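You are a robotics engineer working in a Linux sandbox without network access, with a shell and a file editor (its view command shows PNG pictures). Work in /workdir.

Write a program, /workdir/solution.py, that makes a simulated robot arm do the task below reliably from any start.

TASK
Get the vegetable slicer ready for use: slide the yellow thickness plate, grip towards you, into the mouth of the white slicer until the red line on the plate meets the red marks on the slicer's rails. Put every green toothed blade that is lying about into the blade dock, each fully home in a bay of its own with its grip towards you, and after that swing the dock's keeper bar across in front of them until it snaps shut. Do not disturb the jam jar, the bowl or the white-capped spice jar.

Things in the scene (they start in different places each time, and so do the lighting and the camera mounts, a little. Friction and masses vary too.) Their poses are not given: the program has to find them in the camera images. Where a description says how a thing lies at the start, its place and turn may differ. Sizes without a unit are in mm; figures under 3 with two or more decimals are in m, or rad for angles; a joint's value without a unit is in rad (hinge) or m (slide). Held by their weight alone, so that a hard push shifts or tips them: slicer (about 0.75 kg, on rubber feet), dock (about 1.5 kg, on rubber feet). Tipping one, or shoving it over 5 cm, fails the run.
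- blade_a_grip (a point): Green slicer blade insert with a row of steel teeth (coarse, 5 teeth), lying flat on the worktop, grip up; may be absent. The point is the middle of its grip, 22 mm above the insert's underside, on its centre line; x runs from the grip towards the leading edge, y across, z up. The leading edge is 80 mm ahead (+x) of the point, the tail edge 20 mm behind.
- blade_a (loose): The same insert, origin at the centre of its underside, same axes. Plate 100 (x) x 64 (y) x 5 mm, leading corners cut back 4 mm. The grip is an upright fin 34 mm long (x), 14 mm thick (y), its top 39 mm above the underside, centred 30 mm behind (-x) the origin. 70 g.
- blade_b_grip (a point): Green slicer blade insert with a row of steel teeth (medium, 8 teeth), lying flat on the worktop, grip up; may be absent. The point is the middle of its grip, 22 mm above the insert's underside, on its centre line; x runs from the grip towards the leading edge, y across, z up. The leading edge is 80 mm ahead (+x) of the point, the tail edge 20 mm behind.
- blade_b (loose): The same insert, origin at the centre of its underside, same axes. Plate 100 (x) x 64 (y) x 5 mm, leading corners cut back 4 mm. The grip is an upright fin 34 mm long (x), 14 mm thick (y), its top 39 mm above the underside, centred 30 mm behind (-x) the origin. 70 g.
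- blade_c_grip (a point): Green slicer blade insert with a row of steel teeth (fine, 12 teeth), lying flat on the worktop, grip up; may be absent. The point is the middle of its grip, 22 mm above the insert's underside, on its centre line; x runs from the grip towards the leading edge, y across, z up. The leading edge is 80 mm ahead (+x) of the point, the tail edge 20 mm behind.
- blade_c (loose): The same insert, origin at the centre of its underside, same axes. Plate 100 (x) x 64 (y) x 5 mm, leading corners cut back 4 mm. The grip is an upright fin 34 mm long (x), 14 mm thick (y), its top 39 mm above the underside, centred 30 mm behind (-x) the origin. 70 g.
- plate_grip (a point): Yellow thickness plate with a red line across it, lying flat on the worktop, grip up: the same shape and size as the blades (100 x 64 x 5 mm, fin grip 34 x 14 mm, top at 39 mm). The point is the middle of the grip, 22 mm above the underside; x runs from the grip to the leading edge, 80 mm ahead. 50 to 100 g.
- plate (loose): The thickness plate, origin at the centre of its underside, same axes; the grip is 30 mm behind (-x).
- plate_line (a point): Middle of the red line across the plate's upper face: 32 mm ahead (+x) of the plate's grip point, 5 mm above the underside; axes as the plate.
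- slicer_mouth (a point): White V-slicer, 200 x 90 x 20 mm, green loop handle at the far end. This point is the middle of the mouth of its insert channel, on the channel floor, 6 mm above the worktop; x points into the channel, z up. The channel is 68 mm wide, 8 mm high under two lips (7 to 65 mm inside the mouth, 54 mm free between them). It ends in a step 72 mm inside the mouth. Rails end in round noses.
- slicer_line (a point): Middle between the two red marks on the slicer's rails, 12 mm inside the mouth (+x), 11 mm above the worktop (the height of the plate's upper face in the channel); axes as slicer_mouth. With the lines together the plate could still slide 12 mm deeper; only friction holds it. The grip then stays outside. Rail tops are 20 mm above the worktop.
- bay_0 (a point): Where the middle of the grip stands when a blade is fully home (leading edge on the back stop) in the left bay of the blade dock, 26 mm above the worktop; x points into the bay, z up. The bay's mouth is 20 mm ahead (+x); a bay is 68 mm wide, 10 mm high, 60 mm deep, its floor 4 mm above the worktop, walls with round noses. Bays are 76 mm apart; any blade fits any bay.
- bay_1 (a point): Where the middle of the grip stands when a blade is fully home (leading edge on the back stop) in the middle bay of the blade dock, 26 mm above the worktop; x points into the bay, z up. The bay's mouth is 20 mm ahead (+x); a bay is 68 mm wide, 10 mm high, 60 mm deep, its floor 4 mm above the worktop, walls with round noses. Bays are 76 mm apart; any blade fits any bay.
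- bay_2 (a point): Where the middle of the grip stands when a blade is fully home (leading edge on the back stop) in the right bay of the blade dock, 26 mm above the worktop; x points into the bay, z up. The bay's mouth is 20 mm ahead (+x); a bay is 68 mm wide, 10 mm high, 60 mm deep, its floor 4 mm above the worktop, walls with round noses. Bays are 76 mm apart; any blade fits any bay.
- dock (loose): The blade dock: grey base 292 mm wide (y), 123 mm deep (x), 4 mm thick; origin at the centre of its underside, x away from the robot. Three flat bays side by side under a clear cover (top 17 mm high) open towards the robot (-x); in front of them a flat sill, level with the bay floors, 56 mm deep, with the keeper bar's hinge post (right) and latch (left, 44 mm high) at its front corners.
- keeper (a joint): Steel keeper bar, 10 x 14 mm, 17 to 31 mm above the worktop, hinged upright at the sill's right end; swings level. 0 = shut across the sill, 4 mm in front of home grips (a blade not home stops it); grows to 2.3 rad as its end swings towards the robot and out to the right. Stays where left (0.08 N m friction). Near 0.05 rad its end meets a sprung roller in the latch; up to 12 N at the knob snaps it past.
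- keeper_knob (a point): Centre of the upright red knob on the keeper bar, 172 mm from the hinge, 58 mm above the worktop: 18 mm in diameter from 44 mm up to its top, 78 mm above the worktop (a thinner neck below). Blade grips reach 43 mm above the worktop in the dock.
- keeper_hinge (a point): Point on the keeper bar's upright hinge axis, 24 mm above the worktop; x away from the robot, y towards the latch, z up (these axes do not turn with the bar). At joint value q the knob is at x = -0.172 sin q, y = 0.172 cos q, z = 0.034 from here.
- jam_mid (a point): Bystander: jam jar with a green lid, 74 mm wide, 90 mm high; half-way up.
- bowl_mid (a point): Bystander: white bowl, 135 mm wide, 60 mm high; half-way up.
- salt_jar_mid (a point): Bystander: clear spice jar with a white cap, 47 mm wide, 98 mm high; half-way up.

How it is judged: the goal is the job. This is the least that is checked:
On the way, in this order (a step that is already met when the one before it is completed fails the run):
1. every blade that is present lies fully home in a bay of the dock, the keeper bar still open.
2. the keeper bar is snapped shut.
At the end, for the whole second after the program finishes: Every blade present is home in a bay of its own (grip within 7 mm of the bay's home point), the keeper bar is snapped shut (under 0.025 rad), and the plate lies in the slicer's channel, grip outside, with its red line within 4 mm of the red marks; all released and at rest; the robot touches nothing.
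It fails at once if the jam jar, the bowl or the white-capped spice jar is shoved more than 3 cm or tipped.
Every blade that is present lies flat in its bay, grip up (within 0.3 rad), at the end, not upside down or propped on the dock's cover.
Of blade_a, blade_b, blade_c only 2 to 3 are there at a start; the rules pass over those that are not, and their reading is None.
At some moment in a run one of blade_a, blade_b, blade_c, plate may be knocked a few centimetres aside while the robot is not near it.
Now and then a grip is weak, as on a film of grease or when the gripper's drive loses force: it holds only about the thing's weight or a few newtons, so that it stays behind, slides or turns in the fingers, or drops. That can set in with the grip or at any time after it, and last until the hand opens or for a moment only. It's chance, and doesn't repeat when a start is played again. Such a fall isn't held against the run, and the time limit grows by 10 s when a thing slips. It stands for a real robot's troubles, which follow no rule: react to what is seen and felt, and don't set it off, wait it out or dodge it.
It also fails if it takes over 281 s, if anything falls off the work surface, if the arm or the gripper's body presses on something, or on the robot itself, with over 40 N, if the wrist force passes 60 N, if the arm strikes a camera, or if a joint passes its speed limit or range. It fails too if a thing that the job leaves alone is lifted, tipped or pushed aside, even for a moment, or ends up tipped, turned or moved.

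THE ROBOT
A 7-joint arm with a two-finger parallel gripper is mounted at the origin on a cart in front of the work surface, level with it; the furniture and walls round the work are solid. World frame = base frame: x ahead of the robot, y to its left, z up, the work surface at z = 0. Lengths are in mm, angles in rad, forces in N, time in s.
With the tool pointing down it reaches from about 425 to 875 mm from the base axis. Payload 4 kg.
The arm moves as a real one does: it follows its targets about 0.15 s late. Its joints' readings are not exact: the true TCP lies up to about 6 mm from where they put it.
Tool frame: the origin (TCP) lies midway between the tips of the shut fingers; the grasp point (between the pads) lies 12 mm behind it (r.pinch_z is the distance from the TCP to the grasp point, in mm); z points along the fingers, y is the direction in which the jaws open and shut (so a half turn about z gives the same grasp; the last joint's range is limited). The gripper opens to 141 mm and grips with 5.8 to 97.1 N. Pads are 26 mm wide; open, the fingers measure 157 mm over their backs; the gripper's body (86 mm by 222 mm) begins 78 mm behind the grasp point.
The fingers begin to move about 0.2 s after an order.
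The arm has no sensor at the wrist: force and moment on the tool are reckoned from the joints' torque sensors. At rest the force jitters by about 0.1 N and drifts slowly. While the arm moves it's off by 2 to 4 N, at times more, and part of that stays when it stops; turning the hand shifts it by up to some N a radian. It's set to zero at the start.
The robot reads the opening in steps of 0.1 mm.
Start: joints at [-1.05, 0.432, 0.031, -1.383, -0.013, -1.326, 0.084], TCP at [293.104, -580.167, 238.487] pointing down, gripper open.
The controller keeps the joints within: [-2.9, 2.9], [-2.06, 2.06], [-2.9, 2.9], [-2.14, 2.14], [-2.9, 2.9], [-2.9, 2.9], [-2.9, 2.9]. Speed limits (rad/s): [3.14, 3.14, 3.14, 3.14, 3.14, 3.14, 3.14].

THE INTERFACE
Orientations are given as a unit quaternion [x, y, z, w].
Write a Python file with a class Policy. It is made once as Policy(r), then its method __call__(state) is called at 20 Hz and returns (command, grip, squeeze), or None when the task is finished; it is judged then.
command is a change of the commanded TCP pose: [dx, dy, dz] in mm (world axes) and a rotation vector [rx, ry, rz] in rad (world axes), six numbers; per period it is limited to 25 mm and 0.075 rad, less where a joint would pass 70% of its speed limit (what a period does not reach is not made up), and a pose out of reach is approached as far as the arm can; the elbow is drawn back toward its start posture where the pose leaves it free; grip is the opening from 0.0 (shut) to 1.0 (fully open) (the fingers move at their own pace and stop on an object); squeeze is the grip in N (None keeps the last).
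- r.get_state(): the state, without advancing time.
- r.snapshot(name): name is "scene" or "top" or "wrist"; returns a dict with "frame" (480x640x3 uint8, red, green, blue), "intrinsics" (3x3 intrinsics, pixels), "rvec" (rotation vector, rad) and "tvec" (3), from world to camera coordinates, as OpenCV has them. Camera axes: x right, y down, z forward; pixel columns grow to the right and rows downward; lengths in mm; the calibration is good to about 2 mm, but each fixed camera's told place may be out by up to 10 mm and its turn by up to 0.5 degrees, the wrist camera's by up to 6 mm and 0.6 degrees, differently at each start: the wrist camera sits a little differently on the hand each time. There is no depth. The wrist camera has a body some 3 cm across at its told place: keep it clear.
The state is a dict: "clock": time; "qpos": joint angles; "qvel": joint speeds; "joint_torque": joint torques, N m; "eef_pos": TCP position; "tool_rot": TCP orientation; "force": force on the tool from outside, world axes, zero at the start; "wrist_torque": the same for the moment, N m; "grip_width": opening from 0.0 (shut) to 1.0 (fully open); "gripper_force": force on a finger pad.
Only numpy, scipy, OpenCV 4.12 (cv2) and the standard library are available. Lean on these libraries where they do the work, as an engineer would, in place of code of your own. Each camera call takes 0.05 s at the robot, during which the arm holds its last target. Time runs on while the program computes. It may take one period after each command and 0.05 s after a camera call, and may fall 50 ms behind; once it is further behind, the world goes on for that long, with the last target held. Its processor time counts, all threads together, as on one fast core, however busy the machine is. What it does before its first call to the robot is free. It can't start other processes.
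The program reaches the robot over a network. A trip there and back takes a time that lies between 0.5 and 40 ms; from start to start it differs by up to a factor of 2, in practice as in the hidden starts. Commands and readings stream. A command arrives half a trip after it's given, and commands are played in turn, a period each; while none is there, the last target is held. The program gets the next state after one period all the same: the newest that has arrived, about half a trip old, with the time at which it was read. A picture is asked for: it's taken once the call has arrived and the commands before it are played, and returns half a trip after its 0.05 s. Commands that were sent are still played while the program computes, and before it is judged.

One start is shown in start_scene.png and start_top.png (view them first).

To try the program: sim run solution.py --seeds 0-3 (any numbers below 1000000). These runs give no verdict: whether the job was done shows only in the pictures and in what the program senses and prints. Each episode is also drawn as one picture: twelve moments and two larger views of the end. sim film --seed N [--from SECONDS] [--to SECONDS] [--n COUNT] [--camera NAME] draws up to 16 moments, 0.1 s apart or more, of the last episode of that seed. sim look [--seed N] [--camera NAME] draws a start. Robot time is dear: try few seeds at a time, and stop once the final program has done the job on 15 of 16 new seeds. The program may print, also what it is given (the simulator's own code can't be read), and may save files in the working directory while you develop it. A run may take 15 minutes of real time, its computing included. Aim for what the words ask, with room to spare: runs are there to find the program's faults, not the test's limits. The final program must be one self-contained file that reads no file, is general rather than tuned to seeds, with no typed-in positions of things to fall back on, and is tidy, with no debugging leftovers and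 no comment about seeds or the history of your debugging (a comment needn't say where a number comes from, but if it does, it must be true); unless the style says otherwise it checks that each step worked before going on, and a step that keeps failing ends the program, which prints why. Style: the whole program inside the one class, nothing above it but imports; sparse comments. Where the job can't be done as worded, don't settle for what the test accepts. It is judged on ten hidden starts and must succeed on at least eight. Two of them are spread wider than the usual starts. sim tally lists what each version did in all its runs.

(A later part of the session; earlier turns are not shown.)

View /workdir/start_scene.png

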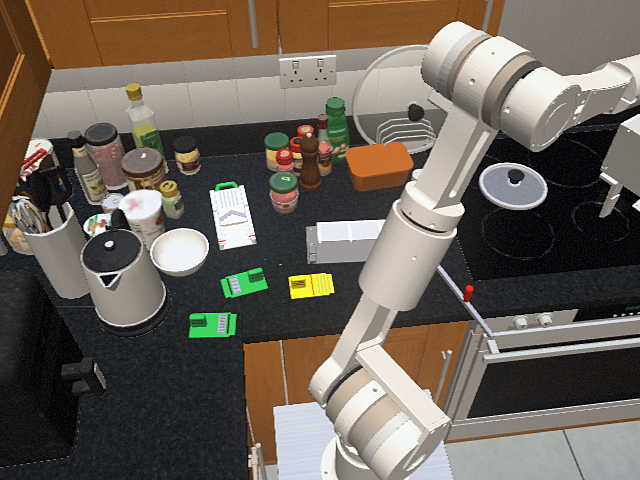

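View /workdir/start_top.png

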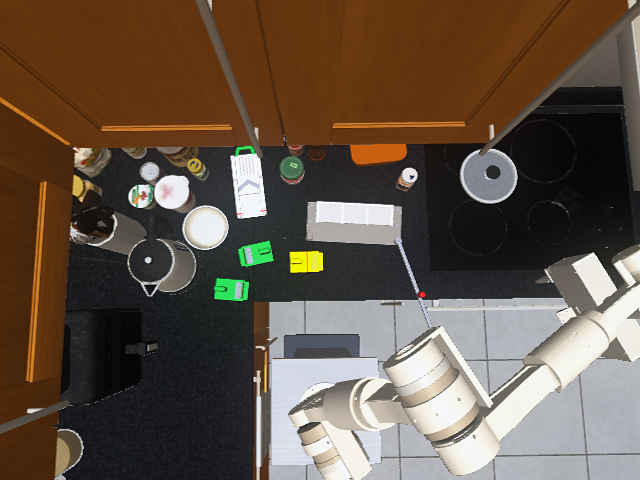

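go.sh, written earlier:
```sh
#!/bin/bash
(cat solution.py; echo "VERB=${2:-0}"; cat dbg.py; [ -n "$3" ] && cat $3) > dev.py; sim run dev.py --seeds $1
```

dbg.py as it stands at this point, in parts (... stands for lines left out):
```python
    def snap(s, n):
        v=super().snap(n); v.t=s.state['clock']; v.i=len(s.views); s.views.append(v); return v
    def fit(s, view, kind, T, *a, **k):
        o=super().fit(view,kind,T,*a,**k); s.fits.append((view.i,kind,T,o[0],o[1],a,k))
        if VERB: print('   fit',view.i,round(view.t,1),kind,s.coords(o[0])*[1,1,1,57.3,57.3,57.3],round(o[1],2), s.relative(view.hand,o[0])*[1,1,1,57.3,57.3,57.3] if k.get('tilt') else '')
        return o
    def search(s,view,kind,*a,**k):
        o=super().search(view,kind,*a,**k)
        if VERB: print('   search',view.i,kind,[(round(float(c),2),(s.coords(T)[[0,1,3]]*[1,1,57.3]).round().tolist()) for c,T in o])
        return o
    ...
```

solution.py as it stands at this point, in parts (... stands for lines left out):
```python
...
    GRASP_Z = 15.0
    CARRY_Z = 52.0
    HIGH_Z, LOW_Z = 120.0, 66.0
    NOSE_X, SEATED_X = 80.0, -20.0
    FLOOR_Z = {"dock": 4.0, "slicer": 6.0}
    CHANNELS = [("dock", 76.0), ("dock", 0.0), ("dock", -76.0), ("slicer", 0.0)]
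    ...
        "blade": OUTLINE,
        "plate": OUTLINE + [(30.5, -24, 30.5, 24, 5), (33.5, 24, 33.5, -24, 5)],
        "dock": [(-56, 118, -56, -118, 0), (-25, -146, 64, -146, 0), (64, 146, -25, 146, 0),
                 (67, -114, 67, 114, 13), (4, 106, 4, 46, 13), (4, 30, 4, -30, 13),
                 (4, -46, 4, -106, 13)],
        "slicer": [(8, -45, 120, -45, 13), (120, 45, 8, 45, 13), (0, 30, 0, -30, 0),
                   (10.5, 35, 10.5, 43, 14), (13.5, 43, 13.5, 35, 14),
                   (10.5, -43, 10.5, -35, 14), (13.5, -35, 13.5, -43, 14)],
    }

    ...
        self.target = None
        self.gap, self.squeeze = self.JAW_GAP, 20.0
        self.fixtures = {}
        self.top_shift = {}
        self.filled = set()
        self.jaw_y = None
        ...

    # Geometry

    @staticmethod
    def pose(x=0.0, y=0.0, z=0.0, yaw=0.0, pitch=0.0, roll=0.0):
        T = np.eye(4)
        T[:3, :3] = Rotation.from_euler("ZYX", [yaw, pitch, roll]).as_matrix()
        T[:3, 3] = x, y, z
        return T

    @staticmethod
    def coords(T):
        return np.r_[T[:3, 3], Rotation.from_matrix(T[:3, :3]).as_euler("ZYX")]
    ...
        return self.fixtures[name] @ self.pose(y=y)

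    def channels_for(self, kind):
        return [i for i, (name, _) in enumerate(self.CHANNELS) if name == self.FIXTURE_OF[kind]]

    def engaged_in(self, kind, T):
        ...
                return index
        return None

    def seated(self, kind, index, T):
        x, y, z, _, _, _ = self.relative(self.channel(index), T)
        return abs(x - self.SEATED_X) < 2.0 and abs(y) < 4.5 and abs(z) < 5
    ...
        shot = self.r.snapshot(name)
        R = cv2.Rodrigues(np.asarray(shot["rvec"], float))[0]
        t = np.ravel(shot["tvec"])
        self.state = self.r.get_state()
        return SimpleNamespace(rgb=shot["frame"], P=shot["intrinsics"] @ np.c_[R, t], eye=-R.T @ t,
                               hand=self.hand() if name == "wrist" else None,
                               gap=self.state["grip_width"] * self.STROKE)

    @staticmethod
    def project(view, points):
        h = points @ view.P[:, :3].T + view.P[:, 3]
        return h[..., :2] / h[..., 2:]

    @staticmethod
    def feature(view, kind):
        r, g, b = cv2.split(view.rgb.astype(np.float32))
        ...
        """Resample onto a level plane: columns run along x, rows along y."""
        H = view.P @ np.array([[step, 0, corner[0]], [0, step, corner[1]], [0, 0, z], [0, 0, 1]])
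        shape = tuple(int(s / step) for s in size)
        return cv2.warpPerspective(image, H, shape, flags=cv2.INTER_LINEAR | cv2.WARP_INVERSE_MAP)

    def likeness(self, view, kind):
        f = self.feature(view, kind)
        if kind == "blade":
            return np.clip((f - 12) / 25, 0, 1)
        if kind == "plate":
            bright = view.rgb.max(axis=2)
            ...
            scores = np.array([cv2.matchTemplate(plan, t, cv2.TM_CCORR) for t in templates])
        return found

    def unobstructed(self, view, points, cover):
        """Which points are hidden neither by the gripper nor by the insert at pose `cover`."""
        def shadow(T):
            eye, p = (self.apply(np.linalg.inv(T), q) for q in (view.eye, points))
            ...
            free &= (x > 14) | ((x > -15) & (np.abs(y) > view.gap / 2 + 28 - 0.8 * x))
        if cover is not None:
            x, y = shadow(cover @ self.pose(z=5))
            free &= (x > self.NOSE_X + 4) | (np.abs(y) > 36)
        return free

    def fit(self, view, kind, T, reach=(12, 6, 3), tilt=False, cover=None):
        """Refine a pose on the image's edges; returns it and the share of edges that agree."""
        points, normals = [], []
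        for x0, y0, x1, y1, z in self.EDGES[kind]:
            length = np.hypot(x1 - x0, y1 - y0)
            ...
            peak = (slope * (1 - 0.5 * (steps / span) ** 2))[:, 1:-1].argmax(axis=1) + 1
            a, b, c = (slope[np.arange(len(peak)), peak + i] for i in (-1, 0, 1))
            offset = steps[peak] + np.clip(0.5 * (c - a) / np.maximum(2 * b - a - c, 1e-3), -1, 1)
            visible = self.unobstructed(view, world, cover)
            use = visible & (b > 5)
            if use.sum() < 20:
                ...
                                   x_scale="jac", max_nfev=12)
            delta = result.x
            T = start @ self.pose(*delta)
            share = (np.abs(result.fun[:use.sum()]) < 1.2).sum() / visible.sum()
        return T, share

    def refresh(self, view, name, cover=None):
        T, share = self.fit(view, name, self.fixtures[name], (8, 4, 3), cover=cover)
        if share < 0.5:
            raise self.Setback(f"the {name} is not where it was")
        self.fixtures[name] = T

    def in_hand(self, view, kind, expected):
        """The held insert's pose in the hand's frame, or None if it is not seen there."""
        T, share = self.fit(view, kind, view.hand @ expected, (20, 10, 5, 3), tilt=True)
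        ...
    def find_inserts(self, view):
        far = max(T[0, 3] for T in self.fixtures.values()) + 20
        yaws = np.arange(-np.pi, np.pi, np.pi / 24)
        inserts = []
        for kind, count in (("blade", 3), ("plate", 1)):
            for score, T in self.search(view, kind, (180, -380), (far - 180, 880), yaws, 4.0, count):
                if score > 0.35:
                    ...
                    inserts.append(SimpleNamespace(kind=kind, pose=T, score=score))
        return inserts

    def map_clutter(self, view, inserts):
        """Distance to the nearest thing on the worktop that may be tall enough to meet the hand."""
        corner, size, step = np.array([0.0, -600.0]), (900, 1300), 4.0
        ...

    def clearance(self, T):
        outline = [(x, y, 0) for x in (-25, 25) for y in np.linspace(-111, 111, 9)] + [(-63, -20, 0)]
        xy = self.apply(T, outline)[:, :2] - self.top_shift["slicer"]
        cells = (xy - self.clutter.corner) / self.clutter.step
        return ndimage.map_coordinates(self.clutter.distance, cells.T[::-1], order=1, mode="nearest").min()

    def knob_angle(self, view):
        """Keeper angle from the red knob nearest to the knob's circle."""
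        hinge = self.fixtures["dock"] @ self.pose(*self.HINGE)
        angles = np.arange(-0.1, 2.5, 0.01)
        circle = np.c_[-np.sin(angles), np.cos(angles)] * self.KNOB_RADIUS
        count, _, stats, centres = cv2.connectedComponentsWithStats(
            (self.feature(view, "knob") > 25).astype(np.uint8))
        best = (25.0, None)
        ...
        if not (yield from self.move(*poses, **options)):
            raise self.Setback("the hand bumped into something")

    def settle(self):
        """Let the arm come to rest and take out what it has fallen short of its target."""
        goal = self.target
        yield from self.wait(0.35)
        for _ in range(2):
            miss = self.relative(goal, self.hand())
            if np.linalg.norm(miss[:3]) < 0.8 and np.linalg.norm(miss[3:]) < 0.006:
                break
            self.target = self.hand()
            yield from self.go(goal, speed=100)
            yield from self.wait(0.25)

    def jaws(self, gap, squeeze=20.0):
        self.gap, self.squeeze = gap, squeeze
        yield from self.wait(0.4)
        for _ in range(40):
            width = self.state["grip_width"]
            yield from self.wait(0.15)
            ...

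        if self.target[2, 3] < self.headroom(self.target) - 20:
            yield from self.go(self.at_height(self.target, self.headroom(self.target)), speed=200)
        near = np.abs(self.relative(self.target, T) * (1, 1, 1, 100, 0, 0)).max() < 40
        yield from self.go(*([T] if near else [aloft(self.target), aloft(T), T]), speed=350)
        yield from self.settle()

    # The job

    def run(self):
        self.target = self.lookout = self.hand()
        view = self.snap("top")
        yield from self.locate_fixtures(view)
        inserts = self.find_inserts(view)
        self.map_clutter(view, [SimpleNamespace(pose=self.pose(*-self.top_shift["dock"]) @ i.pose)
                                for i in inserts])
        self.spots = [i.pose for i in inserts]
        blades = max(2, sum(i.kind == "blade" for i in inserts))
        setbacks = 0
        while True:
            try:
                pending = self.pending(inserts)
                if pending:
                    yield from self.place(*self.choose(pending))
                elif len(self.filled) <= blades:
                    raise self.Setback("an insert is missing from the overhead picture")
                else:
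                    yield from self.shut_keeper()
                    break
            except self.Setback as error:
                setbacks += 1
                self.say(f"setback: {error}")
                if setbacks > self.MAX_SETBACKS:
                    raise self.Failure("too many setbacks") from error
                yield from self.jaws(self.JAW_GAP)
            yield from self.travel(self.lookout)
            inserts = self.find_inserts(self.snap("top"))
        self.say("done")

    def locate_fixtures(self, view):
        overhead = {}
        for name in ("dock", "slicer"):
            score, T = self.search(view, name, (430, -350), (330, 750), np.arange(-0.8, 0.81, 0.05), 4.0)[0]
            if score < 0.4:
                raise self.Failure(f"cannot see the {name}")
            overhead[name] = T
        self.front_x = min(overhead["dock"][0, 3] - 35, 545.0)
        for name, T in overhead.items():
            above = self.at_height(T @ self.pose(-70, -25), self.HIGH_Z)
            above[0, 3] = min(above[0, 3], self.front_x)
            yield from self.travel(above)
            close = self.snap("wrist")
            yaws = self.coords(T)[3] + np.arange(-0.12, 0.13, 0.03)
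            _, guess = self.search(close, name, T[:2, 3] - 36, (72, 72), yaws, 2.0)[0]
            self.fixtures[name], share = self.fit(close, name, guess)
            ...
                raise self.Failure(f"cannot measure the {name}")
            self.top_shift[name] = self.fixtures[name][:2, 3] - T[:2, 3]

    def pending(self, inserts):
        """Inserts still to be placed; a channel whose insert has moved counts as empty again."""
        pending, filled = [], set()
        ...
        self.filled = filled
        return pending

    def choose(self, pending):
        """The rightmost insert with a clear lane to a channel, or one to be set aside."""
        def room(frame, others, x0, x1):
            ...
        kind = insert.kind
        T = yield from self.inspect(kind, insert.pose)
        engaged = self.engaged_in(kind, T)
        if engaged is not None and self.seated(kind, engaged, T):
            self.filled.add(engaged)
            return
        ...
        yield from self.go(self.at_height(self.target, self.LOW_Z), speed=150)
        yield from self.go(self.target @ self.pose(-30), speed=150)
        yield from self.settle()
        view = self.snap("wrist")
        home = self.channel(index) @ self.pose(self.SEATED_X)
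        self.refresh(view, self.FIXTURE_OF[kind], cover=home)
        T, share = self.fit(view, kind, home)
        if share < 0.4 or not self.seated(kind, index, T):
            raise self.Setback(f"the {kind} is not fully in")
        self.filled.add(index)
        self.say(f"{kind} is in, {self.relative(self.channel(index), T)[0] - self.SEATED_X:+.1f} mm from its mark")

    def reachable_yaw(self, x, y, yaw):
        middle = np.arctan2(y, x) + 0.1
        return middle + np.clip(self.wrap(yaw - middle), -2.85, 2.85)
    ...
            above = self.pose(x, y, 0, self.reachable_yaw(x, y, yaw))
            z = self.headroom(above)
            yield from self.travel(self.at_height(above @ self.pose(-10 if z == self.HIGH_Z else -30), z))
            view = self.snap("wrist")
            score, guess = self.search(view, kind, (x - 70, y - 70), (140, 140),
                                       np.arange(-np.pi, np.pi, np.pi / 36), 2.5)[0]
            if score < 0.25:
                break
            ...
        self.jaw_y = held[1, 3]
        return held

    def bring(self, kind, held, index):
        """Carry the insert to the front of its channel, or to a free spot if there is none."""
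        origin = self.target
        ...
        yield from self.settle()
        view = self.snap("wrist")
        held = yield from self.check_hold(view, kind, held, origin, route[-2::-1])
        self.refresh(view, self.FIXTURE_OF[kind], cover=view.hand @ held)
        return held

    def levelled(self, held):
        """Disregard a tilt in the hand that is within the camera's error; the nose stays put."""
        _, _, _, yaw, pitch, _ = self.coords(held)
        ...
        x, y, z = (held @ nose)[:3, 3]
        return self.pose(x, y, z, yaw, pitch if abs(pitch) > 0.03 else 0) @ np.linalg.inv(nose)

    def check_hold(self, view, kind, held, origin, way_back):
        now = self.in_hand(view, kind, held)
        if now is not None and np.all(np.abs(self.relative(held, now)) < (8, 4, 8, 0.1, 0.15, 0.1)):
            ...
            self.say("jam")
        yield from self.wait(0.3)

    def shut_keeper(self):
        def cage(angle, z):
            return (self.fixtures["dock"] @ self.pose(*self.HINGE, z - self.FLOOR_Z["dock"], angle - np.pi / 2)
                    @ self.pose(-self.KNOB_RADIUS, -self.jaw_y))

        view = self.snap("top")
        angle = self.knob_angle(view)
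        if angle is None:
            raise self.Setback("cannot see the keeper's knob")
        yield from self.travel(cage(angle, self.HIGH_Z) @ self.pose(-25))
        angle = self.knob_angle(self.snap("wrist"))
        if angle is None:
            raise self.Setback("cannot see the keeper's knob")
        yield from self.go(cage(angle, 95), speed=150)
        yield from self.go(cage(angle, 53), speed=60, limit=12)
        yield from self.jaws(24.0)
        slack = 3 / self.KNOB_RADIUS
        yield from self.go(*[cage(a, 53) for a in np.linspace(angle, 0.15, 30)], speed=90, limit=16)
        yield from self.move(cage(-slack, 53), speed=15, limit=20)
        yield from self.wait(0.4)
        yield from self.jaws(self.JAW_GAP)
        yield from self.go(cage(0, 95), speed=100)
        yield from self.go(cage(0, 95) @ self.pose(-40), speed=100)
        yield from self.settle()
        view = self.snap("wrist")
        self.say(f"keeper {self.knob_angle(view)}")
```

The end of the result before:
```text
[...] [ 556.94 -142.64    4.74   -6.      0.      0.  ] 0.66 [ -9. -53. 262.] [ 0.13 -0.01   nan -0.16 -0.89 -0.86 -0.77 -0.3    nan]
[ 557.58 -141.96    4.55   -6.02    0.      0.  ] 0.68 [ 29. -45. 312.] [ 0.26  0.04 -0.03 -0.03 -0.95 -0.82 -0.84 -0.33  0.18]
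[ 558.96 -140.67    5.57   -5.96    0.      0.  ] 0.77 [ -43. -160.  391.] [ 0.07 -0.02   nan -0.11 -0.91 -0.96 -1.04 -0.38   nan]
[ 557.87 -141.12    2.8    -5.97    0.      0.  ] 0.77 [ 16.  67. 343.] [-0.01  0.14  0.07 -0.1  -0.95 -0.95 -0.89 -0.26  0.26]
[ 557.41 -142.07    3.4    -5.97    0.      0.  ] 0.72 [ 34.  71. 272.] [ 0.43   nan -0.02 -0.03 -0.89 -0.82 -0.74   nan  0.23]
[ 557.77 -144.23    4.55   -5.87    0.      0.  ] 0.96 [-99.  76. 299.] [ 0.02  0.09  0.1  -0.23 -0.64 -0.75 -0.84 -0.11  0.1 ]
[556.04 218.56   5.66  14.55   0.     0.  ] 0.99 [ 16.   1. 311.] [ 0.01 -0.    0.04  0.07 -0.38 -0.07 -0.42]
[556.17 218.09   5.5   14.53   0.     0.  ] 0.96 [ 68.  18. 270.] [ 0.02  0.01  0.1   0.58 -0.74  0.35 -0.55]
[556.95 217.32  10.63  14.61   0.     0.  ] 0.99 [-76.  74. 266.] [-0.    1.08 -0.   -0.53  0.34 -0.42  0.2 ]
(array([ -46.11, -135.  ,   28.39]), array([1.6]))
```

```bash
cd /workdir; python3 - <<'E'
s=open('solution.py').read()
def rep(a,b,n=1):
    global s
    assert s.count(a)>=1,a
    s=s.replace(a,b)
def between(a,b,new):
    global s
    i=s.index(a);j=s.index(b,i) if b else len(s);s=s[:i]+new+s[j:]
rep("""                 (67, -114, 67, 114, 13), (4, 106, 4, 46, 13), (4, 30, 4, -30, 13),
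                 (4, -46, 4, -106, 13)],""","""                 (67, -114, 67, 114, 13), (6, -117.8, 56, -117.8, 13), (56, 117.8, 6, 117.8, 13),
                 (3.1, 106, 3.1, 46, 13), (3.1, 30, 3.1, -30, 13), (3.1, -46, 3.1, -106, 13)],""")
rep("""(10.5, 35, 10.5, 43, 14), (13.5, 43, 13.5, 35, 14),
                   (10.5, -43, 10.5, -35, 14), (13.5, -35, 13.5, -43, 14)]""","""(10.6, 35, 10.6, 43, 14), (13.4, 43, 13.4, 35, 14),
                   (10.6, -43, 10.6, -35, 14), (13.4, -35, 13.4, -43, 14)]""")
rep("self.top_shift = {}","self.top_shift = np.eye(4)\n        self.front_x = self.clutter = None")
rep("    NOSE_X, SEATED_X = 80.0, -20.0","    NOSE_X, SEATED_X, WAITING_X = 80.0, -20.0, -88.0")
between("        self.state = self.r.get_state()","    @staticmethod\n    def project",'''        self.state = self.r.get_state()
        view = SimpleNamespace(rgb=shot["frame"], P=shot["intrinsics"] @ np.c_[R, t], eye=-R.T @ t,
                               hand=self.hand(), gap=self.state["grip_width"] * self.STROKE)
        return view if name == "wrist" else self.registered(view)

    def registered(self, view):
        """An overhead view, shifted so that it agrees with the wrist camera."""
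        return SimpleNamespace(rgb=view.rgb, P=view.P @ np.linalg.inv(self.top_shift),
                               eye=self.apply(self.top_shift, view.eye), hand=None)

''')
rep("return cv2.warpPerspective(image, H, shape, flags=cv2.INTER_LINEAR | cv2.WARP_INVERSE_MAP)","return cv2.warpPerspective(image, H, shape, flags=cv2.INTER_LINEAR | cv2.WARP_INVERSE_MAP,\n                                   borderMode=cv2.BORDER_REPLICATE)")
rep("            return np.clip((f - 12) / 25, 0, 1)","""            # The dock's cover washes out what is under it, so it counts neither for nor against.
            cover = self.apply(self.fixtures["dock"], [(3, -118, 13), (3, 118, 13), (67, 118, 13),
                                                       (67, -118, 13)])
            return cv2.fillConvexPoly(np.clip((f - 12) / 25, 0, 1),
                                      self.project(view, cover).round().astype(np.int32), 0.45)""")
rep("def unobstructed(self, view, points, cover):\n        \"\"\"Which points are hidden neither by the gripper nor by the insert at pose `cover`.\"\"\"","def unobstructed(self, view, kind, points, cover):\n        \"\"\"Points not hidden by the gripper, inside a channel or by an insert at pose `cover`.\"\"\"")
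rep("""            free &= (x > self.NOSE_X + 4) | (np.abs(y) > 36)
""","""            free &= (x > self.NOSE_X + 4) | (np.abs(y) > 36)
        for index in self.channels_for(kind):
            x, y, z = self.apply(np.linalg.inv(self.channel(index)), points).T
            inside = (x > -2) & (np.abs(y) < 40) & (z < 11)
            free &= ~inside | ((kind == "plate") & (np.abs(y) < 25))
""")
rep("if name == self.FIXTURE_OF[kind]]","if name == self.FIXTURE_OF.get(kind)]")
rep("self.unobstructed(view, world, cover)","self.unobstructed(view, kind, world, cover)")
rep("""            share = (np.abs(result.fun[:use.sum()]) < 1.2).sum() / visible.sum()
""","""            agrees = use.copy()
            agrees[use] = np.abs(result.fun[:use.sum()]) < 1.2
            share = min(agrees[group].sum() / max(visible[group].sum(), 8)
                        for group in (normals[:, 0] != 0, normals[:, 1] != 0))
""")
rep('"""Refine a pose on the image\'s edges; returns it and the share of edges that agree."""','''"""Refine a pose on the image's edges.

        Also returns the share of edge points that agree, lengthwise or crosswise, whichever is less.
        """''')
between("    def refresh(","    def in_hand",'''    def measure(self, view, name, cover=None):
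        """Update a fixture's pose from a wrist view; returns how far it has moved."""
        before = self.fixtures[name]
        T, share = self.fit(view, name, before, (8, 4, 3), cover=cover)
        if share < 0.6:
            yaws = self.coords(before)[3] + np.arange(-0.21, 0.22, 0.03)
            _, guess = self.search(view, name, before[:2, 3] - 36, (72, 72), yaws, 2.0)[0]
            T, share = max((T, share), self.fit(view, name, guess, cover=cover), key=lambda f: f[1])
        if share < 0.45:
            raise self.Setback(f"cannot measure the {name}")
        self.fixtures[name] = T
        return np.linalg.norm((T - before)[:2, 3])

''')
rep("self.refresh(","self.measure(")
between("        inserts = []\n        for kind, count","    def map_clutter",'''        return [SimpleNamespace(kind=kind, pose=T) for kind, count in (("blade", 3), ("plate", 1))
                for score, T in self.search(view, kind, (180, -380), (far - 180, 880), yaws, 4.0, count)
                if score > 0.4]

''')
rep("""        xy = self.apply(T, outline)[:, :2] - self.top_shift["slicer"]
        cells = (xy - self.clutter.corner)""","""        cells = (self.apply(T, outline)[:, :2] - self.clutter.corner)""")
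rep("""        angles = np.arange(-0.1, 2.5, 0.01)
        circle = np.c_[-np.sin(angles), np.cos(angles)] * self.KNOB_RADIUS
        count, _,""","        _, _,")
between("    def settle(self):","    def jaws",'''    def settle(self):
        """Let the arm come to rest; near its limits it may have dropped part of a command."""
        goal = self.target
        yield from self.wait(0.45)
        for _ in range(2):
            misses = []
            for _ in range(16):
                misses.append(self.relative(goal, self.hand()))
                if np.linalg.norm(misses[-1][:3]) < 2.5 and np.linalg.norm(misses[-1][3:]) < 0.012:
                    return
                yield np.zeros(6)
            self.target = goal @ self.pose(*np.mean(misses[6:], axis=0))
            yield from self.go(goal, speed=100)
            yield from self.wait(0.45)

''')
between("        near = np.abs(","    # The job",'''        route = [T]
        if np.abs(self.relative(self.target, T)[:4] * (1, 1, 1, 100)).max() > 40:
            route = [aloft(self.target), aloft(T), T]
            a, b = self.coords(route[0]), self.coords(route[1])
            middle = (a + b) / 2
            radius = np.hypot(*middle[:2])
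            if radius < 440 and np.hypot(*(a - b)[:2]) > 200:
                middle[:2] *= 450 / radius
                route.insert(1, self.pose(*middle[:4]))
        yield from self.go(*route, speed=350)
        yield from self.settle()

''')
between("    def run(self):","    def pending",'''    def run(self):
        self.target = lookout = self.hand()
        view = self.snap("top")
        yield from self.locate_fixtures(view)
        view = self.registered(view)
        inserts = self.find_inserts(view)
        self.map_clutter(view, inserts)
        total, setbacks = 3, 0
        while True:
            total = max(total, len(inserts))
            try:
                pending = self.pending(inserts)
                if pending:
                    yield from self.place(*self.choose(pending))
                elif len(self.filled) < total or len(self.CHANNELS) - 1 not in self.filled:
                    raise self.Setback("an insert is missing from the overhead picture")
                else:
                    yield from self.shut_keeper()
                    break
            except self.Setback as error:
                setbacks += 1
                self.say(f"setback: {error}")
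                yield from self.let_go()
                if setbacks > self.MAX_SETBACKS:
                    raise self.Failure(f"too many setbacks, the last: {error}") from error
            yield from self.travel(lookout)
            inserts = self.find_inserts(self.snap("top"))
        self.say("done")

    def locate_fixtures(self, view):
        yaws = np.arange(-0.8, 0.81, 0.05)
        for name in self.FLOOR_Z:
            score, self.fixtures[name] = self.search(view, name, (430, -350), (330, 750), yaws, 4.0)[0]
            if score < 0.4:
                raise self.Failure(f"cannot see the {name}")
        self.front_x = min(self.fixtures["dock"][0, 3] - 35, 545.0)
        for name, overhead in list(self.fixtures.items()):
            above = self.at_height(overhead @ self.pose(-60, -25), self.HIGH_Z)
            above[0, 3] = min(above[0, 3], self.front_x)
            yield from self.travel(above)
            self.measure(self.snap("wrist"), name)
            self.top_shift[:2, 3] += (self.fixtures[name] - overhead)[:2, 3] / 2

''')
between("    def choose(","    def reachable_yaw",'''    def footprint(self, T):
        return self.apply(T, [(x, y, 0) for x in np.linspace(-20, 80, 5) for y in (-32, 0, 32)])

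    def room(self, frame, x0, x1, points):
        """How far points stay outside an insert-wide strip from x0 to x1 in the given frame."""
        x, y, _ = self.apply(np.linalg.inv(frame), np.reshape(points, (-1, 3))).T
        return np.max([x0 - x, x - x1, np.abs(y) - 32], axis=0).min(initial=1e3)

    def choose(self, pending):
        """The next insert and its channel, or the spot where it is to be put out of the way."""
        def lanes(insert):
            return [i for i in self.channels_for(insert.kind) if i not in self.filled]

        def lane_room(index, points):
            return self.room(self.channel(index), self.WAITING_X - 20, 0, points)

        def fin(T):
            return self.apply(T, [(-10, 0, 0), (10, 0, 0)])

        pending.sort(key=lambda i: (self.engaged_in(i.kind, i.pose) is None, i.pose[1, 3]))
        for shape, margin in ((self.footprint, 8), (fin, 19)):
            for insert in pending:
                others = [shape(o.pose) for o in pending if o is not insert]
                clear = [i for i in lanes(insert) if lane_room(i, others) > margin]
                if clear or self.engaged_in(insert.kind, insert.pose) is not None:
                    return insert, max(clear, default=None), None
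        for insert in pending:
            others = [o for o in pending if o is not insert]
            if any(lane_room(i, fin(insert.pose)) <= 19 for o in others for i in lanes(o)):
                return insert, None, self.free_spot(others)
        raise self.Setback("no channel is free")

    def free_spot(self, inserts):
        """The roomiest place between the dock and the slicer."""
        taken = [self.footprint(i.pose) for i in inserts]
        taken += [self.footprint(self.channel(i) @ self.pose(x)) for i in range(4) for x in (-88, 0)]
        taken.append(self.footprint(self.fixtures["dock"] @ self.pose(-36, 114)))
        spots = [self.at_height(self.fixtures["dock"] @ self.pose(x, y), 0)
                 for x in range(-160, -39, 20) for y in range(150, 300, 10)]
        return max((T for T in spots if T[1, 3] < self.fixtures["slicer"][1, 3]),
                   key=lambda T: self.room(T, -20, 80, taken))

    def place(self, insert, index, spot):
        kind = insert.kind
        T = yield from self.inspect(kind, insert.pose)
        engaged = self.engaged_in(kind, T)
        if engaged is not None and self.seated(kind, engaged, T):
            self.filled.add(engaged)
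            return
        if engaged is None and index is None and spot is None:
            index = max(set(self.channels_for(kind)) - self.filled)
        grasp, room = self.plan_grasp(T)
        if room < 8 and engaged is None:
            yield from self.drag_clear(T)
            return
        held = yield from self.pick(kind, T, grasp)
        if engaged is not None:
            index = engaged
        elif spot is None:
            held = yield from self.carry(kind, held, self.channel(index) @ self.pose(self.WAITING_X))
        else:
            yield from self.carry(kind, held, spot)
            yield from self.let_go()
            return
        yield from self.slide_in(kind, held, index, engaged is not None)
        yield from self.jaws(self.JAW_GAP)
        yield from self.go(self.at_height(self.target, self.LOW_Z), speed=150)
        yield from self.go(self.target @ self.pose(-30), speed=150)
        yield from self.settle()
        view = self.snap("wrist")
        self.measure(view, self.FIXTURE_OF[kind], self.channel(index) @ self.pose(self.SEATED_X))
        T, share = self.fit(view, kind, self.channel(index) @ self.pose(self.SEATED_X))
        if share < 0.5 or not self.seated(kind, index, T):
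            raise self.Setback(f"the {kind} is not fully in")
        self.filled.add(index)
        miss = self.relative(self.channel(index), T)[0] - self.SEATED_X
        self.say(f"{kind} is in, {miss:+.1f} mm from its mark")

''')
rep("def seated(self, kind, index, T)","def seated(self, index, T)");rep("self.seated(kind, ","self.seated(")
between("    def bring(","    def levelled",'''    def carry(self, kind, held, goal):
        """Bring the insert above `goal`, turning it only where the worktop is open."""
        yield from self.go(self.at_height(self.target, self.CARRY_Z - held[2, 3]), speed=120)
        yield from self.wait(0.3)
        held = self.check_hold(self.snap("wrist"), kind, held)
        goal = self.at_height(goal, self.CARRY_Z) @ np.linalg.inv(self.levelled(held))
        route = [goal]
        if np.abs(self.relative(goal, self.target)[:4] * (1, 1, 1, 100)).max() > 40:
            route.insert(0, goal @ self.pose(-40))
            turn_y = self.fixtures["slicer"][1, 3] - 70
            if self.target[1, 3] > turn_y:
                route.insert(0, self.target.copy())
                route[0][:2, 3] = self.front_x - 90, turn_y
        yield from self.go(*route, speed=220)
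        yield from self.settle()
        view = self.snap("wrist")
        held = self.check_hold(view, kind, held)
        return held

''')
between("    def check_hold(","    def shut_keeper",'''    def check_hold(self, view, kind, held):
        now = self.in_hand(view, kind, held)
        if now is None or np.any(np.abs(self.relative(held, now)) > (4, 4, 4, 0.06, 0.08, 0.12)):
            raise self.Setback(f"the {kind} slipped")
        return now

    def let_go(self):
        """Set down whatever is in the jaws, loosely held so that it can turn flat, and open them."""
        if self.gap == 0 and self.state["grip_width"] * self.STROKE > 9:
            self.squeeze = 6.0
            if self.target[2, 3] > self.GRASP_Z + 12:
                yield from self.move(self.at_height(self.target, self.GRASP_Z + 7), speed=35, limit=8)
                yield from self.wait(0.3)
        yield from self.jaws(self.JAW_GAP)

    def slide_in(self, kind, held, index, engaged):
        def hand_for(x, y, z):
            return self.channel(index) @ self.pose(x, y, z) @ np.linalg.inv(self.levelled(held))

        def position():
            return self.relative(self.channel(index), self.hand() @ self.levelled(held))[:3]

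        def push(x_end, height):
            """Feed the insert to x_end on the channel's centre line, giving way to side forces."""
            aim = self.relative(self.channel(index), self.target @ self.levelled(held))[:3]
            baseline = yield from self.rest_force()
            strikes = 0
            for _ in range(int(abs(x_end - aim[0]) / 1.2) + 14):
                force = self.channel(index)[:3, :3].T @ (self.state["force"] - baseline)
                excess = force - np.clip(force, -4, 4)
                aim[0] += np.clip(x_end - aim[0], -1.2, 1.2)
                aim[1:] += (0.04 * excess - 0.025 * (position() - (0, 0, height)))[1:]
                yield from self.step_to(hand_for(*aim))
                strikes = strikes + 1 if np.linalg.norm(force) > 13 else 0
                if strikes == 2:
                    yield from self.step_to(self.hand())
                    break
            if abs(position()[0] - x_end) > 3.5:
                yield from self.go(self.target @ self.pose(-4), speed=40)
                raise self.Setback(f"the {kind} jammed")

        name = self.FIXTURE_OF[kind]
        height = position()[2] + 0.7
        if not engaged:
            self.measure(self.snap("wrist"), name, self.hand() @ held)
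            yield from self.go(hand_for(self.WAITING_X, 0, 7), speed=80, limit=12)
            yield from self.settle()
            view = self.snap("wrist")
            held = self.check_hold(view, kind, held)
            self.measure(view, name, view.hand @ held)
            # The dock has a sill to feel for; the slicer only a ledge in front of its lips.
            x = self.WAITING_X + 2 if name == "dock" else 3.5 - self.NOSE_X
            yield from self.go(hand_for(x, 0, 4), speed=30, limit=12)
            yield from self.wait(0.3)
            baseline = yield from self.rest_force()
            strikes = 0
            for z in np.arange(4, -8, -0.25):
                yield from self.step_to(hand_for(x, 0, z))
                strikes = strikes + 1 if self.state["force"][2] - baseline[2] > 3 else 0
                if strikes == 2:
                    break
            floor = position()[2]
            self.say(f"floor {floor:.1f} cmd {z} {position()}")
            if strikes < 2 or abs(floor) > 5:
                raise self.Setback(f"cannot feel the {name}'s floor")
            height = floor + 1.5
            yield from self.go(hand_for(x, 0, height), speed=30)
            yield from self.wait(0.3)
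            yield from push(-60, height)
            view = self.snap("wrist")
            if self.measure(view, name, view.hand @ held) > 4:
                yield from self.go(self.target @ self.pose(-25), speed=40)
                raise self.Setback(f"the {kind} pushes the {name} along")
            height = position()[2]
        yield from push(self.SEATED_X + (0.5 if name == "dock" else 0), height - 0.3)
        self.say(f"end {position()}")

''')
between("    def shut_keeper",None,'''    def shut_keeper(self):
        def cage(angle, z, lean=0.0):
            """Jaws either side of the knob, the camera towards the hinge."""
            hinge = self.pose(*self.HINGE, z - self.FLOOR_Z["dock"], angle - np.pi / 2)
            return self.fixtures["dock"] @ hinge @ self.pose(-self.KNOB_RADIUS, -self.jaw_y, 0, 0, lean)

        def look(angle):
            above = cage(angle, 0) @ self.pose(-25)
            yield from self.travel(self.at_height(above, self.HIGH_Z))
            view = self.snap("wrist")
            self.measure(view, "dock")
            return find(view)

        def find(view):
            angle = self.knob_angle(view)
            if angle is None:
                raise self.Setback("cannot see the keeper's knob")
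            return angle

        # Leaning keeps the wrist within reach where the knob passes close to the base.
        lean, height, gap = 0.2, 56.0, 26.0
        angle = yield from look(find(self.snap("top")))
        for overshoot in (0.5, 2.5, 5.0):
            yield from self.go(cage(angle, 100, lean), speed=150)
            yield from self.go(cage(angle, height, lean), speed=60, limit=12)
            yield from self.jaws(gap)
            if angle > 0.2:
                yield from self.go(*[cage(a, height, lean) for a in np.linspace(angle, 0.15, 30)],
                                   speed=100, limit=18)
            end = -((gap - 18) / 2 + overshoot) / self.KNOB_RADIUS
            yield from self.move(cage(end, height, lean), speed=15, limit=22)
            yield from self.wait(0.6)
            yield from self.jaws(self.JAW_GAP)
            yield from self.go(cage(0, 100, lean), speed=100)
            angle = yield from look(0)
            self.say(f"keeper stands at {angle:.3f} rad")
            if angle < 0.018:
                return
        raise self.Setback("the keeper will not snap shut")
''')
rep('''        view = self.snap("wrist")
        held = self.check_hold(view, kind, held)
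        return held
''','''        return self.check_hold(self.snap("wrist"), kind, held)
''')
open('solution.py','w').write(s)
d=open('dbg.py').read()
d=d.replace("s.fits.append((view.i,","s.fits.append((len(s.views)-1,").replace("view.i,round(view.t,1)","len(s.views)-1,round(s.state['clock'],1)").replace("view.i,kind","len(s.views)-1,kind")
open('dbg.py','w').write(d)
E
echo "TMAX=190" > x.py; ./go.sh 0 1 x.py
```

```text
seed 0: ran (190.22 s, 6.02 s of it while the program computed)
  peaks (forces smoothed over 0.04 s; joint_speed as a share of its limit): {'wrist_N': 55.19, 'joint_speed': 0.6}
  printed:
       search 0 dock [(0.88, [566.0, -138.0, -6.0])]
       search 0 slicer [(0.93, [562.0, 222.0, 14.0])]
       fit 1 2.6 dock [ 657.49 -150.81    3.99   -6.11    0.      0.  ] 0.0 
       search 1 dock [(0.9, [558.0, -142.0, -6.0])]
       fit 1 2.6 dock [ 557.83 -141.1     3.81   -5.95    0.      0.  ] 1.0 
       fit 2 4.7 slicer [563.07 220.43   5.62  14.54   0.     0.  ] 0.2 
       search 2 slicer [(0.93, [556.0, 218.0, 14.0])]
       fit 2 4.7 slicer [555.97 218.56   5.58  14.58   0.     0.  ] 0.99 
       search 2 blade [(0.88, [332.0, 300.0, 105.0]), (0.86, [408.0, -192.0, 90.0]), (0.84, [464.0, 260.0, -105.0])]
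       search 2 plate [(0.83, [480.0, 144.0, -90.0])]
       search 2 bowl [(0.91, [539.0, 345.0, 0.0])]
       search 3 blade [(0.88, [413.0, -197.0, 90.0])]
       fit 3 7.3 blade [ 414.96 -195.67   -1.57   90.47    0.      0.  ] 0.86 
       fit 3 7.3 blade [ 414.95 -195.66   -1.5    90.44    0.29    0.18] 0.86 [   5.33   -7.64 -121.72    0.25    0.16    0.28]
       grasp room 179.9 askew -0.0
       fit 4 11.3 blade [ 413.77 -195.25   -1.55   90.58    0.2    -0.04] 1.0 [  0.65  -0.63 -14.94   0.16   0.08   0.03]
       fit 5 12.6 blade [ 414.89 -196.01   51.16   90.9     4.43    0.14] 1.0 [ -1.52  -0.54 -15.8    0.2    4.31   0.22]
       fit 6 15.3 blade [ 460.37 -206.57   51.59   -6.06    1.27   -0.52] 1.0 [ -1.99  -0.49 -15.68   0.08   5.27  -0.47]
       fit 7 15.4 dock [ 557.08 -143.29    4.33   -5.94    0.      0.  ] 1.0 
       fit 8 16.7 blade [ 459.91 -210.75   11.32   -6.11    0.15   -0.72] 1.0 [ -2.05  -0.88 -15.93   0.04   5.3   -0.62]
       fit 8 16.7 dock [ 556.8  -143.57    4.31   -5.95    0.      0.  ] 1.0 
    [ 19.1 s] floor -2.2 cmd -3.75 [-87.05   0.25  -2.22]
       fit 9 21.8 dock [ 556.77 -143.72    3.87   -5.84    0.      0.  ] 1.0 
    [ 24.4 s] end [-21.16  -1.09  -1.58]
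       fit 10 27.1 dock [ 557.09 -142.78    4.13   -5.97    0.      0.  ] 1.0 
       fit 10 27.1 blade [ 528.42 -217.7     1.26   -5.22    0.      0.  ] 0.77 
    [ 27.1 s] blade is in, -0.7 mm from its mark
       search 11 blade [(0.88, [332.0, 300.0, 105.0]), (0.84, [464.0, 260.0, -105.0]), (0.62, [528.0, -216.0, -0.0])]
       search 11 plate [(0.83, [480.0, 144.0, -90.0])]
       search 12 blade [(0.9, [472.0, 265.0, -105.0])]
       fit 12 33.5 blade [ 470.41  265.98   -1.74 -103.86    0.      0.  ] 0.88 
       fit 12 33.5 blade [ 470.45  265.96   -1.56 -103.91    0.51    0.93] 0.88 [   2.53    5.83 -121.86    1.13    0.39    0.99]
       grasp room 56.3 askew -0.0
       fit 13 37.6 blade [ 468.87  265.79   -1.59 -103.65    0.35    0.21] 1.0 [  1.9   -0.68 -14.91   0.18   0.21   0.31]
       fit 14 38.8 blade [ 468.62  266.16   52.64 -103.59    0.37    1.38] 1.0 [  1.73  -0.7  -14.36   0.21   0.25   1.49]
       fit 15 42.1 blade [ 467.65 -134.17   51.62   -6.09    1.31   -1.24] 0.92 [  1.43  -0.85 -15.22   0.1    1.18  -1.1 ]
       fit 16 42.1 dock [ 557.52 -142.06    4.23   -6.      0.      0.  ] 1.0 
       fit 17 43.4 blade [ 468.67 -132.06   12.16   -5.98    1.23   -2.54] 1.0 [  1.61  -0.55 -15.71   0.09   1.09  -2.44]
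       fit 17 43.4 dock [ 557.35 -142.06    3.58   -5.93    0.      0.  ] 1.0 
    [ 45.9 s] floor -2.5 cmd -4.0 [-86.73   0.4   -2.46]
       fit 18 48.6 dock [ 557.15 -142.05    3.31   -5.89    0.      0.  ] 1.0 
    [ 51.1 s] end [-20.32   0.05  -1.95]
       fit 19 53.8 dock [ 557.36 -142.11    3.99   -6.02    0.      0.  ] 0.94 
       fit 19 53.8 blade [ 536.81 -139.8     1.26   -5.68    0.      0.  ] 0.74 
    [ 53.8 s] blade is in, -0.7 mm from its mark
       search 20 blade [(0.88, [332.0, 300.0, 105.0]), (0.84, [460.0, -204.0, -8.0]), (0.62, [536.0, -140.0, -0.0])]
       search 20 plate [(0.83, [480.0, 144.0, -90.0])]
       search 21 blade [(0.88, [460.0, -206.0, -5.0])]
       fit 21 59.3 blade [ 459.38 -204.99   -0.45   -6.74    0.      0.  ] 0.86 
       fit 21 59.3 blade [ 459.56 -204.98   -0.39   -6.55   -3.88    0.88] 0.86 [  12.97   -1.03 -119.95    0.91   -4.13    0.99]
       grasp room 219.9 askew -0.0
       fit 22 63.0 blade [ 460.49 -204.5     0.82   -7.07   -4.05    0.91] 1.0 [  3.46  -0.52 -13.79  -0.35  -4.18   1.01]
       fit 23 64.3 blade [ 460.85 -203.74   52.5    -6.98   -4.      1.51] 1.0 [  3.61  -0.24 -13.38  -0.32  -4.15   1.62]
       fit 24 65.3 blade [ 460.25 -208.74   52.41   -6.08    0.08    1.63] 1.0 [  3.48  -0.71 -13.22  -0.36  -4.2    1.73]
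       fit 25 65.4 dock [ 557.41 -142.67    4.02   -6.      0.      0.  ] 1.0 
       fit 26 66.7 blade [ 461.05 -207.97   10.8    -5.9     0.04    0.99] 1.0 [  3.67  -0.38 -13.72  -0.3   -4.28   1.08]
       fit 26 66.7 dock [ 557.14 -143.12    3.8    -5.95    0.      0.  ] 0.97 
    [ 69.9 s] floor -6.8 cmd -7.75 [-87.28   0.32  -6.77]
    [ 69.9 s] setback: cannot feel the dock's floor
       search 27 blade [(0.88, [332.0, 300.0, 105.0]), (0.87, [464.0, -208.0, -8.0]), (0.62, [536.0, -140.0, -0.0])]
       search 27 plate [(0.83, [480.0, 144.0, -90.0])]
       search 28 blade [(0.9, [464.0, -208.0, -5.0])]
       fit 28 76.4 blade [ 464.32 -208.45   -0.67   -5.69    0.      0.  ] 0.86 
       fit 28 76.4 blade [ 464.54 -208.41   -0.32   -5.63   -4.27    0.76] 0.86 [  13.     -0.59 -120.06    1.83   -4.47    0.85]
       grasp room 213.6 askew -0.0
       fit 29 80.3 blade [ 465.33 -208.05    1.06   -5.88   -4.55    1.17] 1.0 [  3.41  -0.52 -13.31  -0.34  -4.68   1.27]
       fit 30 81.5 blade [ 465.71 -207.4    52.1    -5.96   -4.5     1.08] 1.0 [  3.57  -0.33 -13.27  -0.34  -4.65   1.19]
       fit 31 82.6 blade [ 460.36 -209.25   52.75   -5.94    0.13    1.62] 1.0 [  3.49  -0.56 -12.8   -0.36  -4.65   1.73]
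       fit 32 82.7 dock [ 557.42 -142.7     3.99   -5.97    0.      0.  ] 1.0 
       fit 33 83.9 blade [ 460.96 -208.27   11.15   -5.94    0.15    1.6 ] 1.0 [  3.48  -0.63 -12.9   -0.38  -4.62   1.69]
       fit 33 83.9 dock [ 557.13 -143.15    3.75   -5.94    0.      0.  ] 0.97 
    [ 86.2 s] floor -0.5 cmd -2.5 [-86.29   0.21  -0.54]
       fit 34 88.8 dock [ 556.86 -143.35    3.44   -5.86    0.      0.  ] 1.0 
    [ 91.4 s] end [-20.49   0.67   0.21]
       fit 35 94.1 dock [ 557.4  -142.47    4.23   -6.01    0.      0.  ] 1.0 
       fit 35 94.1 blade [ 528.8  -215.71    1.4    -5.16    0.      0.  ] 0.74 
    [ 94.1 s] blade is in, -0.8 mm from its mark
       search 36 blade [(0.88, [332.0, 300.0, 105.0]), (0.65, [548.0, -128.0, -98.0]), (0.41, [528.0, -240.0, 8.0])]
       search 36 plate [(0.83, [480.0, 144.0, -90.0])]
       search 37 blade [(0.63, [536.0, -228.0, 80.0])]
       fit 37 99.5 blade [ 541.86 -227.98    8.12   84.41    0.      0.  ] 0.6 
       fit 37 99.5 blade [ 541.34 -227.25   13.27   85.39    3.97  -13.66] 0.54 [  27.27   10.35 -106.41   77.85    3.84  -13.84]
       search 38 blade [(0.62, [542.0, -233.0, 85.0])]
       fit 38 102.5 blade [ 543.71 -230.84    6.74   84.46    0.      0.  ] 0.75 
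       fit 38 102.5 blade [ 543.09 -231.61    2.92   84.12   -1.64    4.54] 0.53 [ 25.42  -2.91 -63.02  -0.4   -1.77   4.61]
       grasp room 46.6 askew -0.0
    [104.7 s] setback: the hand bumped into something
       search 39 blade [(0.88, [332.0, 300.0, 105.0]), (0.66, [536.0, -228.0, 83.0]), (0.4, [548.0, -128.0, 90.0])]
       search 39 plate [(0.83, [480.0, 144.0, -90.0])]
       search 40 blade [(0.64, [538.0, -233.0, 80.0])]
       fit 40 113.0 blade [ 541.85 -230.73    5.9    84.12    0.      0.  ] 0.65 
       fit 40 113.0 blade [ 541.89 -230.51    6.6    84.14    2.57   -0.3 ] 0.62 [ 28.73  -8.19 -59.33   1.67   2.44  -0.25]
       grasp room 48.5 askew -0.0
    [115.2 s] setback: the hand bumped into something
       search 41 blade [(0.88, [332.0, 300.0, 105.0]), (0.66, [536.0, -228.0, 83.0]), (0.4, [548.0, -128.0, 90.0])]
       search 41 plate [(0.83, [480.0, 144.0, -90.0])]
       search 42 blade [(0.65, [538.0, -233.0, 80.0])]
       fit 42 123.6 blade [ 540.7  -230.61    5.53   83.71    0.      0.  ] 0.65 
       fit 42 123.6 blade [ 540.86 -230.09    7.52   83.72    5.09   -1.27] 0.62 [ 29.01  -7.1  -58.41   1.25   4.96  -1.22]
       grasp room 49.7 askew -0.0
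    [125.7 s] setback: the hand bumped into something
       search 43 blade [(0.88, [332.0, 300.0, 105.0]), (0.67, [532.0, -228.0, 83.0]), (0.4, [548.0, -128.0, 90.0])]
       search 43 plate [(0.83, [480.0, 144.0, -90.0])]
       search 44 blade [(0.66, [537.0, -233.0, 80.0])]
       fit 44 134.0 blade [ 538.96 -230.45    5.     83.43    0.      0.  ] 0.75 
       fit 44 134.0 blade [ 539.28 -229.23   10.11   83.37    9.07   -3.26] 0.6 [ 29.92  -9.19 -55.86   0.88   8.94  -3.2 ]
       grasp room 51.5 askew -0.0
    [136.1 s] setback: the hand bumped into something
       search 45 blade [(0.88, [332.0, 300.0, 105.0]), (0.68, [532.0, -228.0, 83.0]), (0.4, [548.0, -128.0, 90.0])]
       search 45 plate [(0.83, [480.0, 144.0, -90.0])]
       search 46 blade [(0.66, [537.0, -233.0, 80.0])]
       fit 46 144.5 blade [ 537.87 -230.38    4.67   82.8     0.      0.  ] 0.75 
       fit 46 144.5 blade [ 538.38 -228.23   13.72   82.66   12.72   -4.57] 0.5 [ 30.78  -8.17 -52.25   0.18  12.59  -4.51]
       grasp room 52.8 askew -0.0
    [146.6 s] setback: the hand bumped into something
       search 47 blade [(0.88, [332.0, 300.0, 105.0]), (0.68, [532.0, -228.0, 83.0]), (0.4, [548.0, -128.0, 90.0])]
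       search 47 plate [(0.83, [480.0, 144.0, -90.0])]
       search 48 blade [(0.66, [534.0, -230.0, 80.0])]
       fit 48 155.0 blade [ 536.74 -230.29    4.35   82.07    0.      0.  ] 0.75 
       fit 48 155.0 blade [ 537.42 -227.13   17.96   81.91   16.22   -5.42] 0.47 [ 32.03  -7.34 -47.93  -0.55  16.09  -5.37]
       grasp room 54.2 askew -0.0
    [157.1 s] setback: the hand bumped into something
       search 49 blade [(0.88, [332.0, 300.0, 105.0]), (0.68, [528.0, -228.0, 83.0]), (0.41, [548.0, -128.0, 90.0])]
       search 49 plate [(0.83, [480.0, 144.0, -90.0])]
       search 50 blade [(0.66, [533.0, -230.0, 80.0])]
       fit 50 165.1 blade [ 534.91 -230.6     2.31   81.42    0.      0.  ] 0.65 
       fit 50 165.1 blade [ 535.14 -227.63   15.89   81.45  -14.94    0.4 ] 0.43 [  11.2    -9.01 -104.05   -1.14  -15.09    0.44]
       grasp room 56.2 askew -0.0
    [167.5 s] setback: the hand bumped into something
       search 51 blade [(0.88, [332.0, 300.0, 105.0]), (0.7, [528.0, -228.0, 83.0]), (0.41, [548.0, -128.0, 90.0])]
       search 51 plate [(0.83, [480.0, 144.0, -90.0])]
       search 52 blade [(0.67, [530.0, -230.0, 75.0])]
       fit 52 175.5 blade [ 533.15 -230.34    2.11   80.86    0.      0.  ] 0.67 
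       fit 52 175.5 blade [ 533.57 -226.79   18.71   80.94  -16.76   -0.07] 0.4 [  11.82   -7.37 -101.23   -1.65  -16.91   -0.03]
       grasp room 58.3 askew -0.0
    [177.9 s] setback: the hand bumped into something
       search 53 blade [(0.88, [332.0, 300.0, 105.0]), (0.7, [528.0, -228.0, 83.0]), (0.41, [548.0, -128.0, 90.0])]
       search 53 plate [(0.83, [480.0, 144.0, -90.0])]
       search 54 blade [(0.69, [530.0, -230.0, 80.0])]
       fit 54 185.9 blade [ 531.4  -230.16    1.61   80.31    0.      0.  ] 0.65 
       fit 54 185.9 blade [ 532.02 -226.     21.19   80.37  -18.34   -0.17] 0.4 [ 12.4   -5.73 -98.74  -2.23 -18.49  -0.13]
       grasp room 60.4 askew -0.0
    [188.3 s] setback: the hand bumped into something
    [188.9 s] giving up: too many setbacks, the last: the hand bumped into something
    id 78868420
seed 0 drawn, picture: /workdir/pics/film_21_0.png
1 run
```

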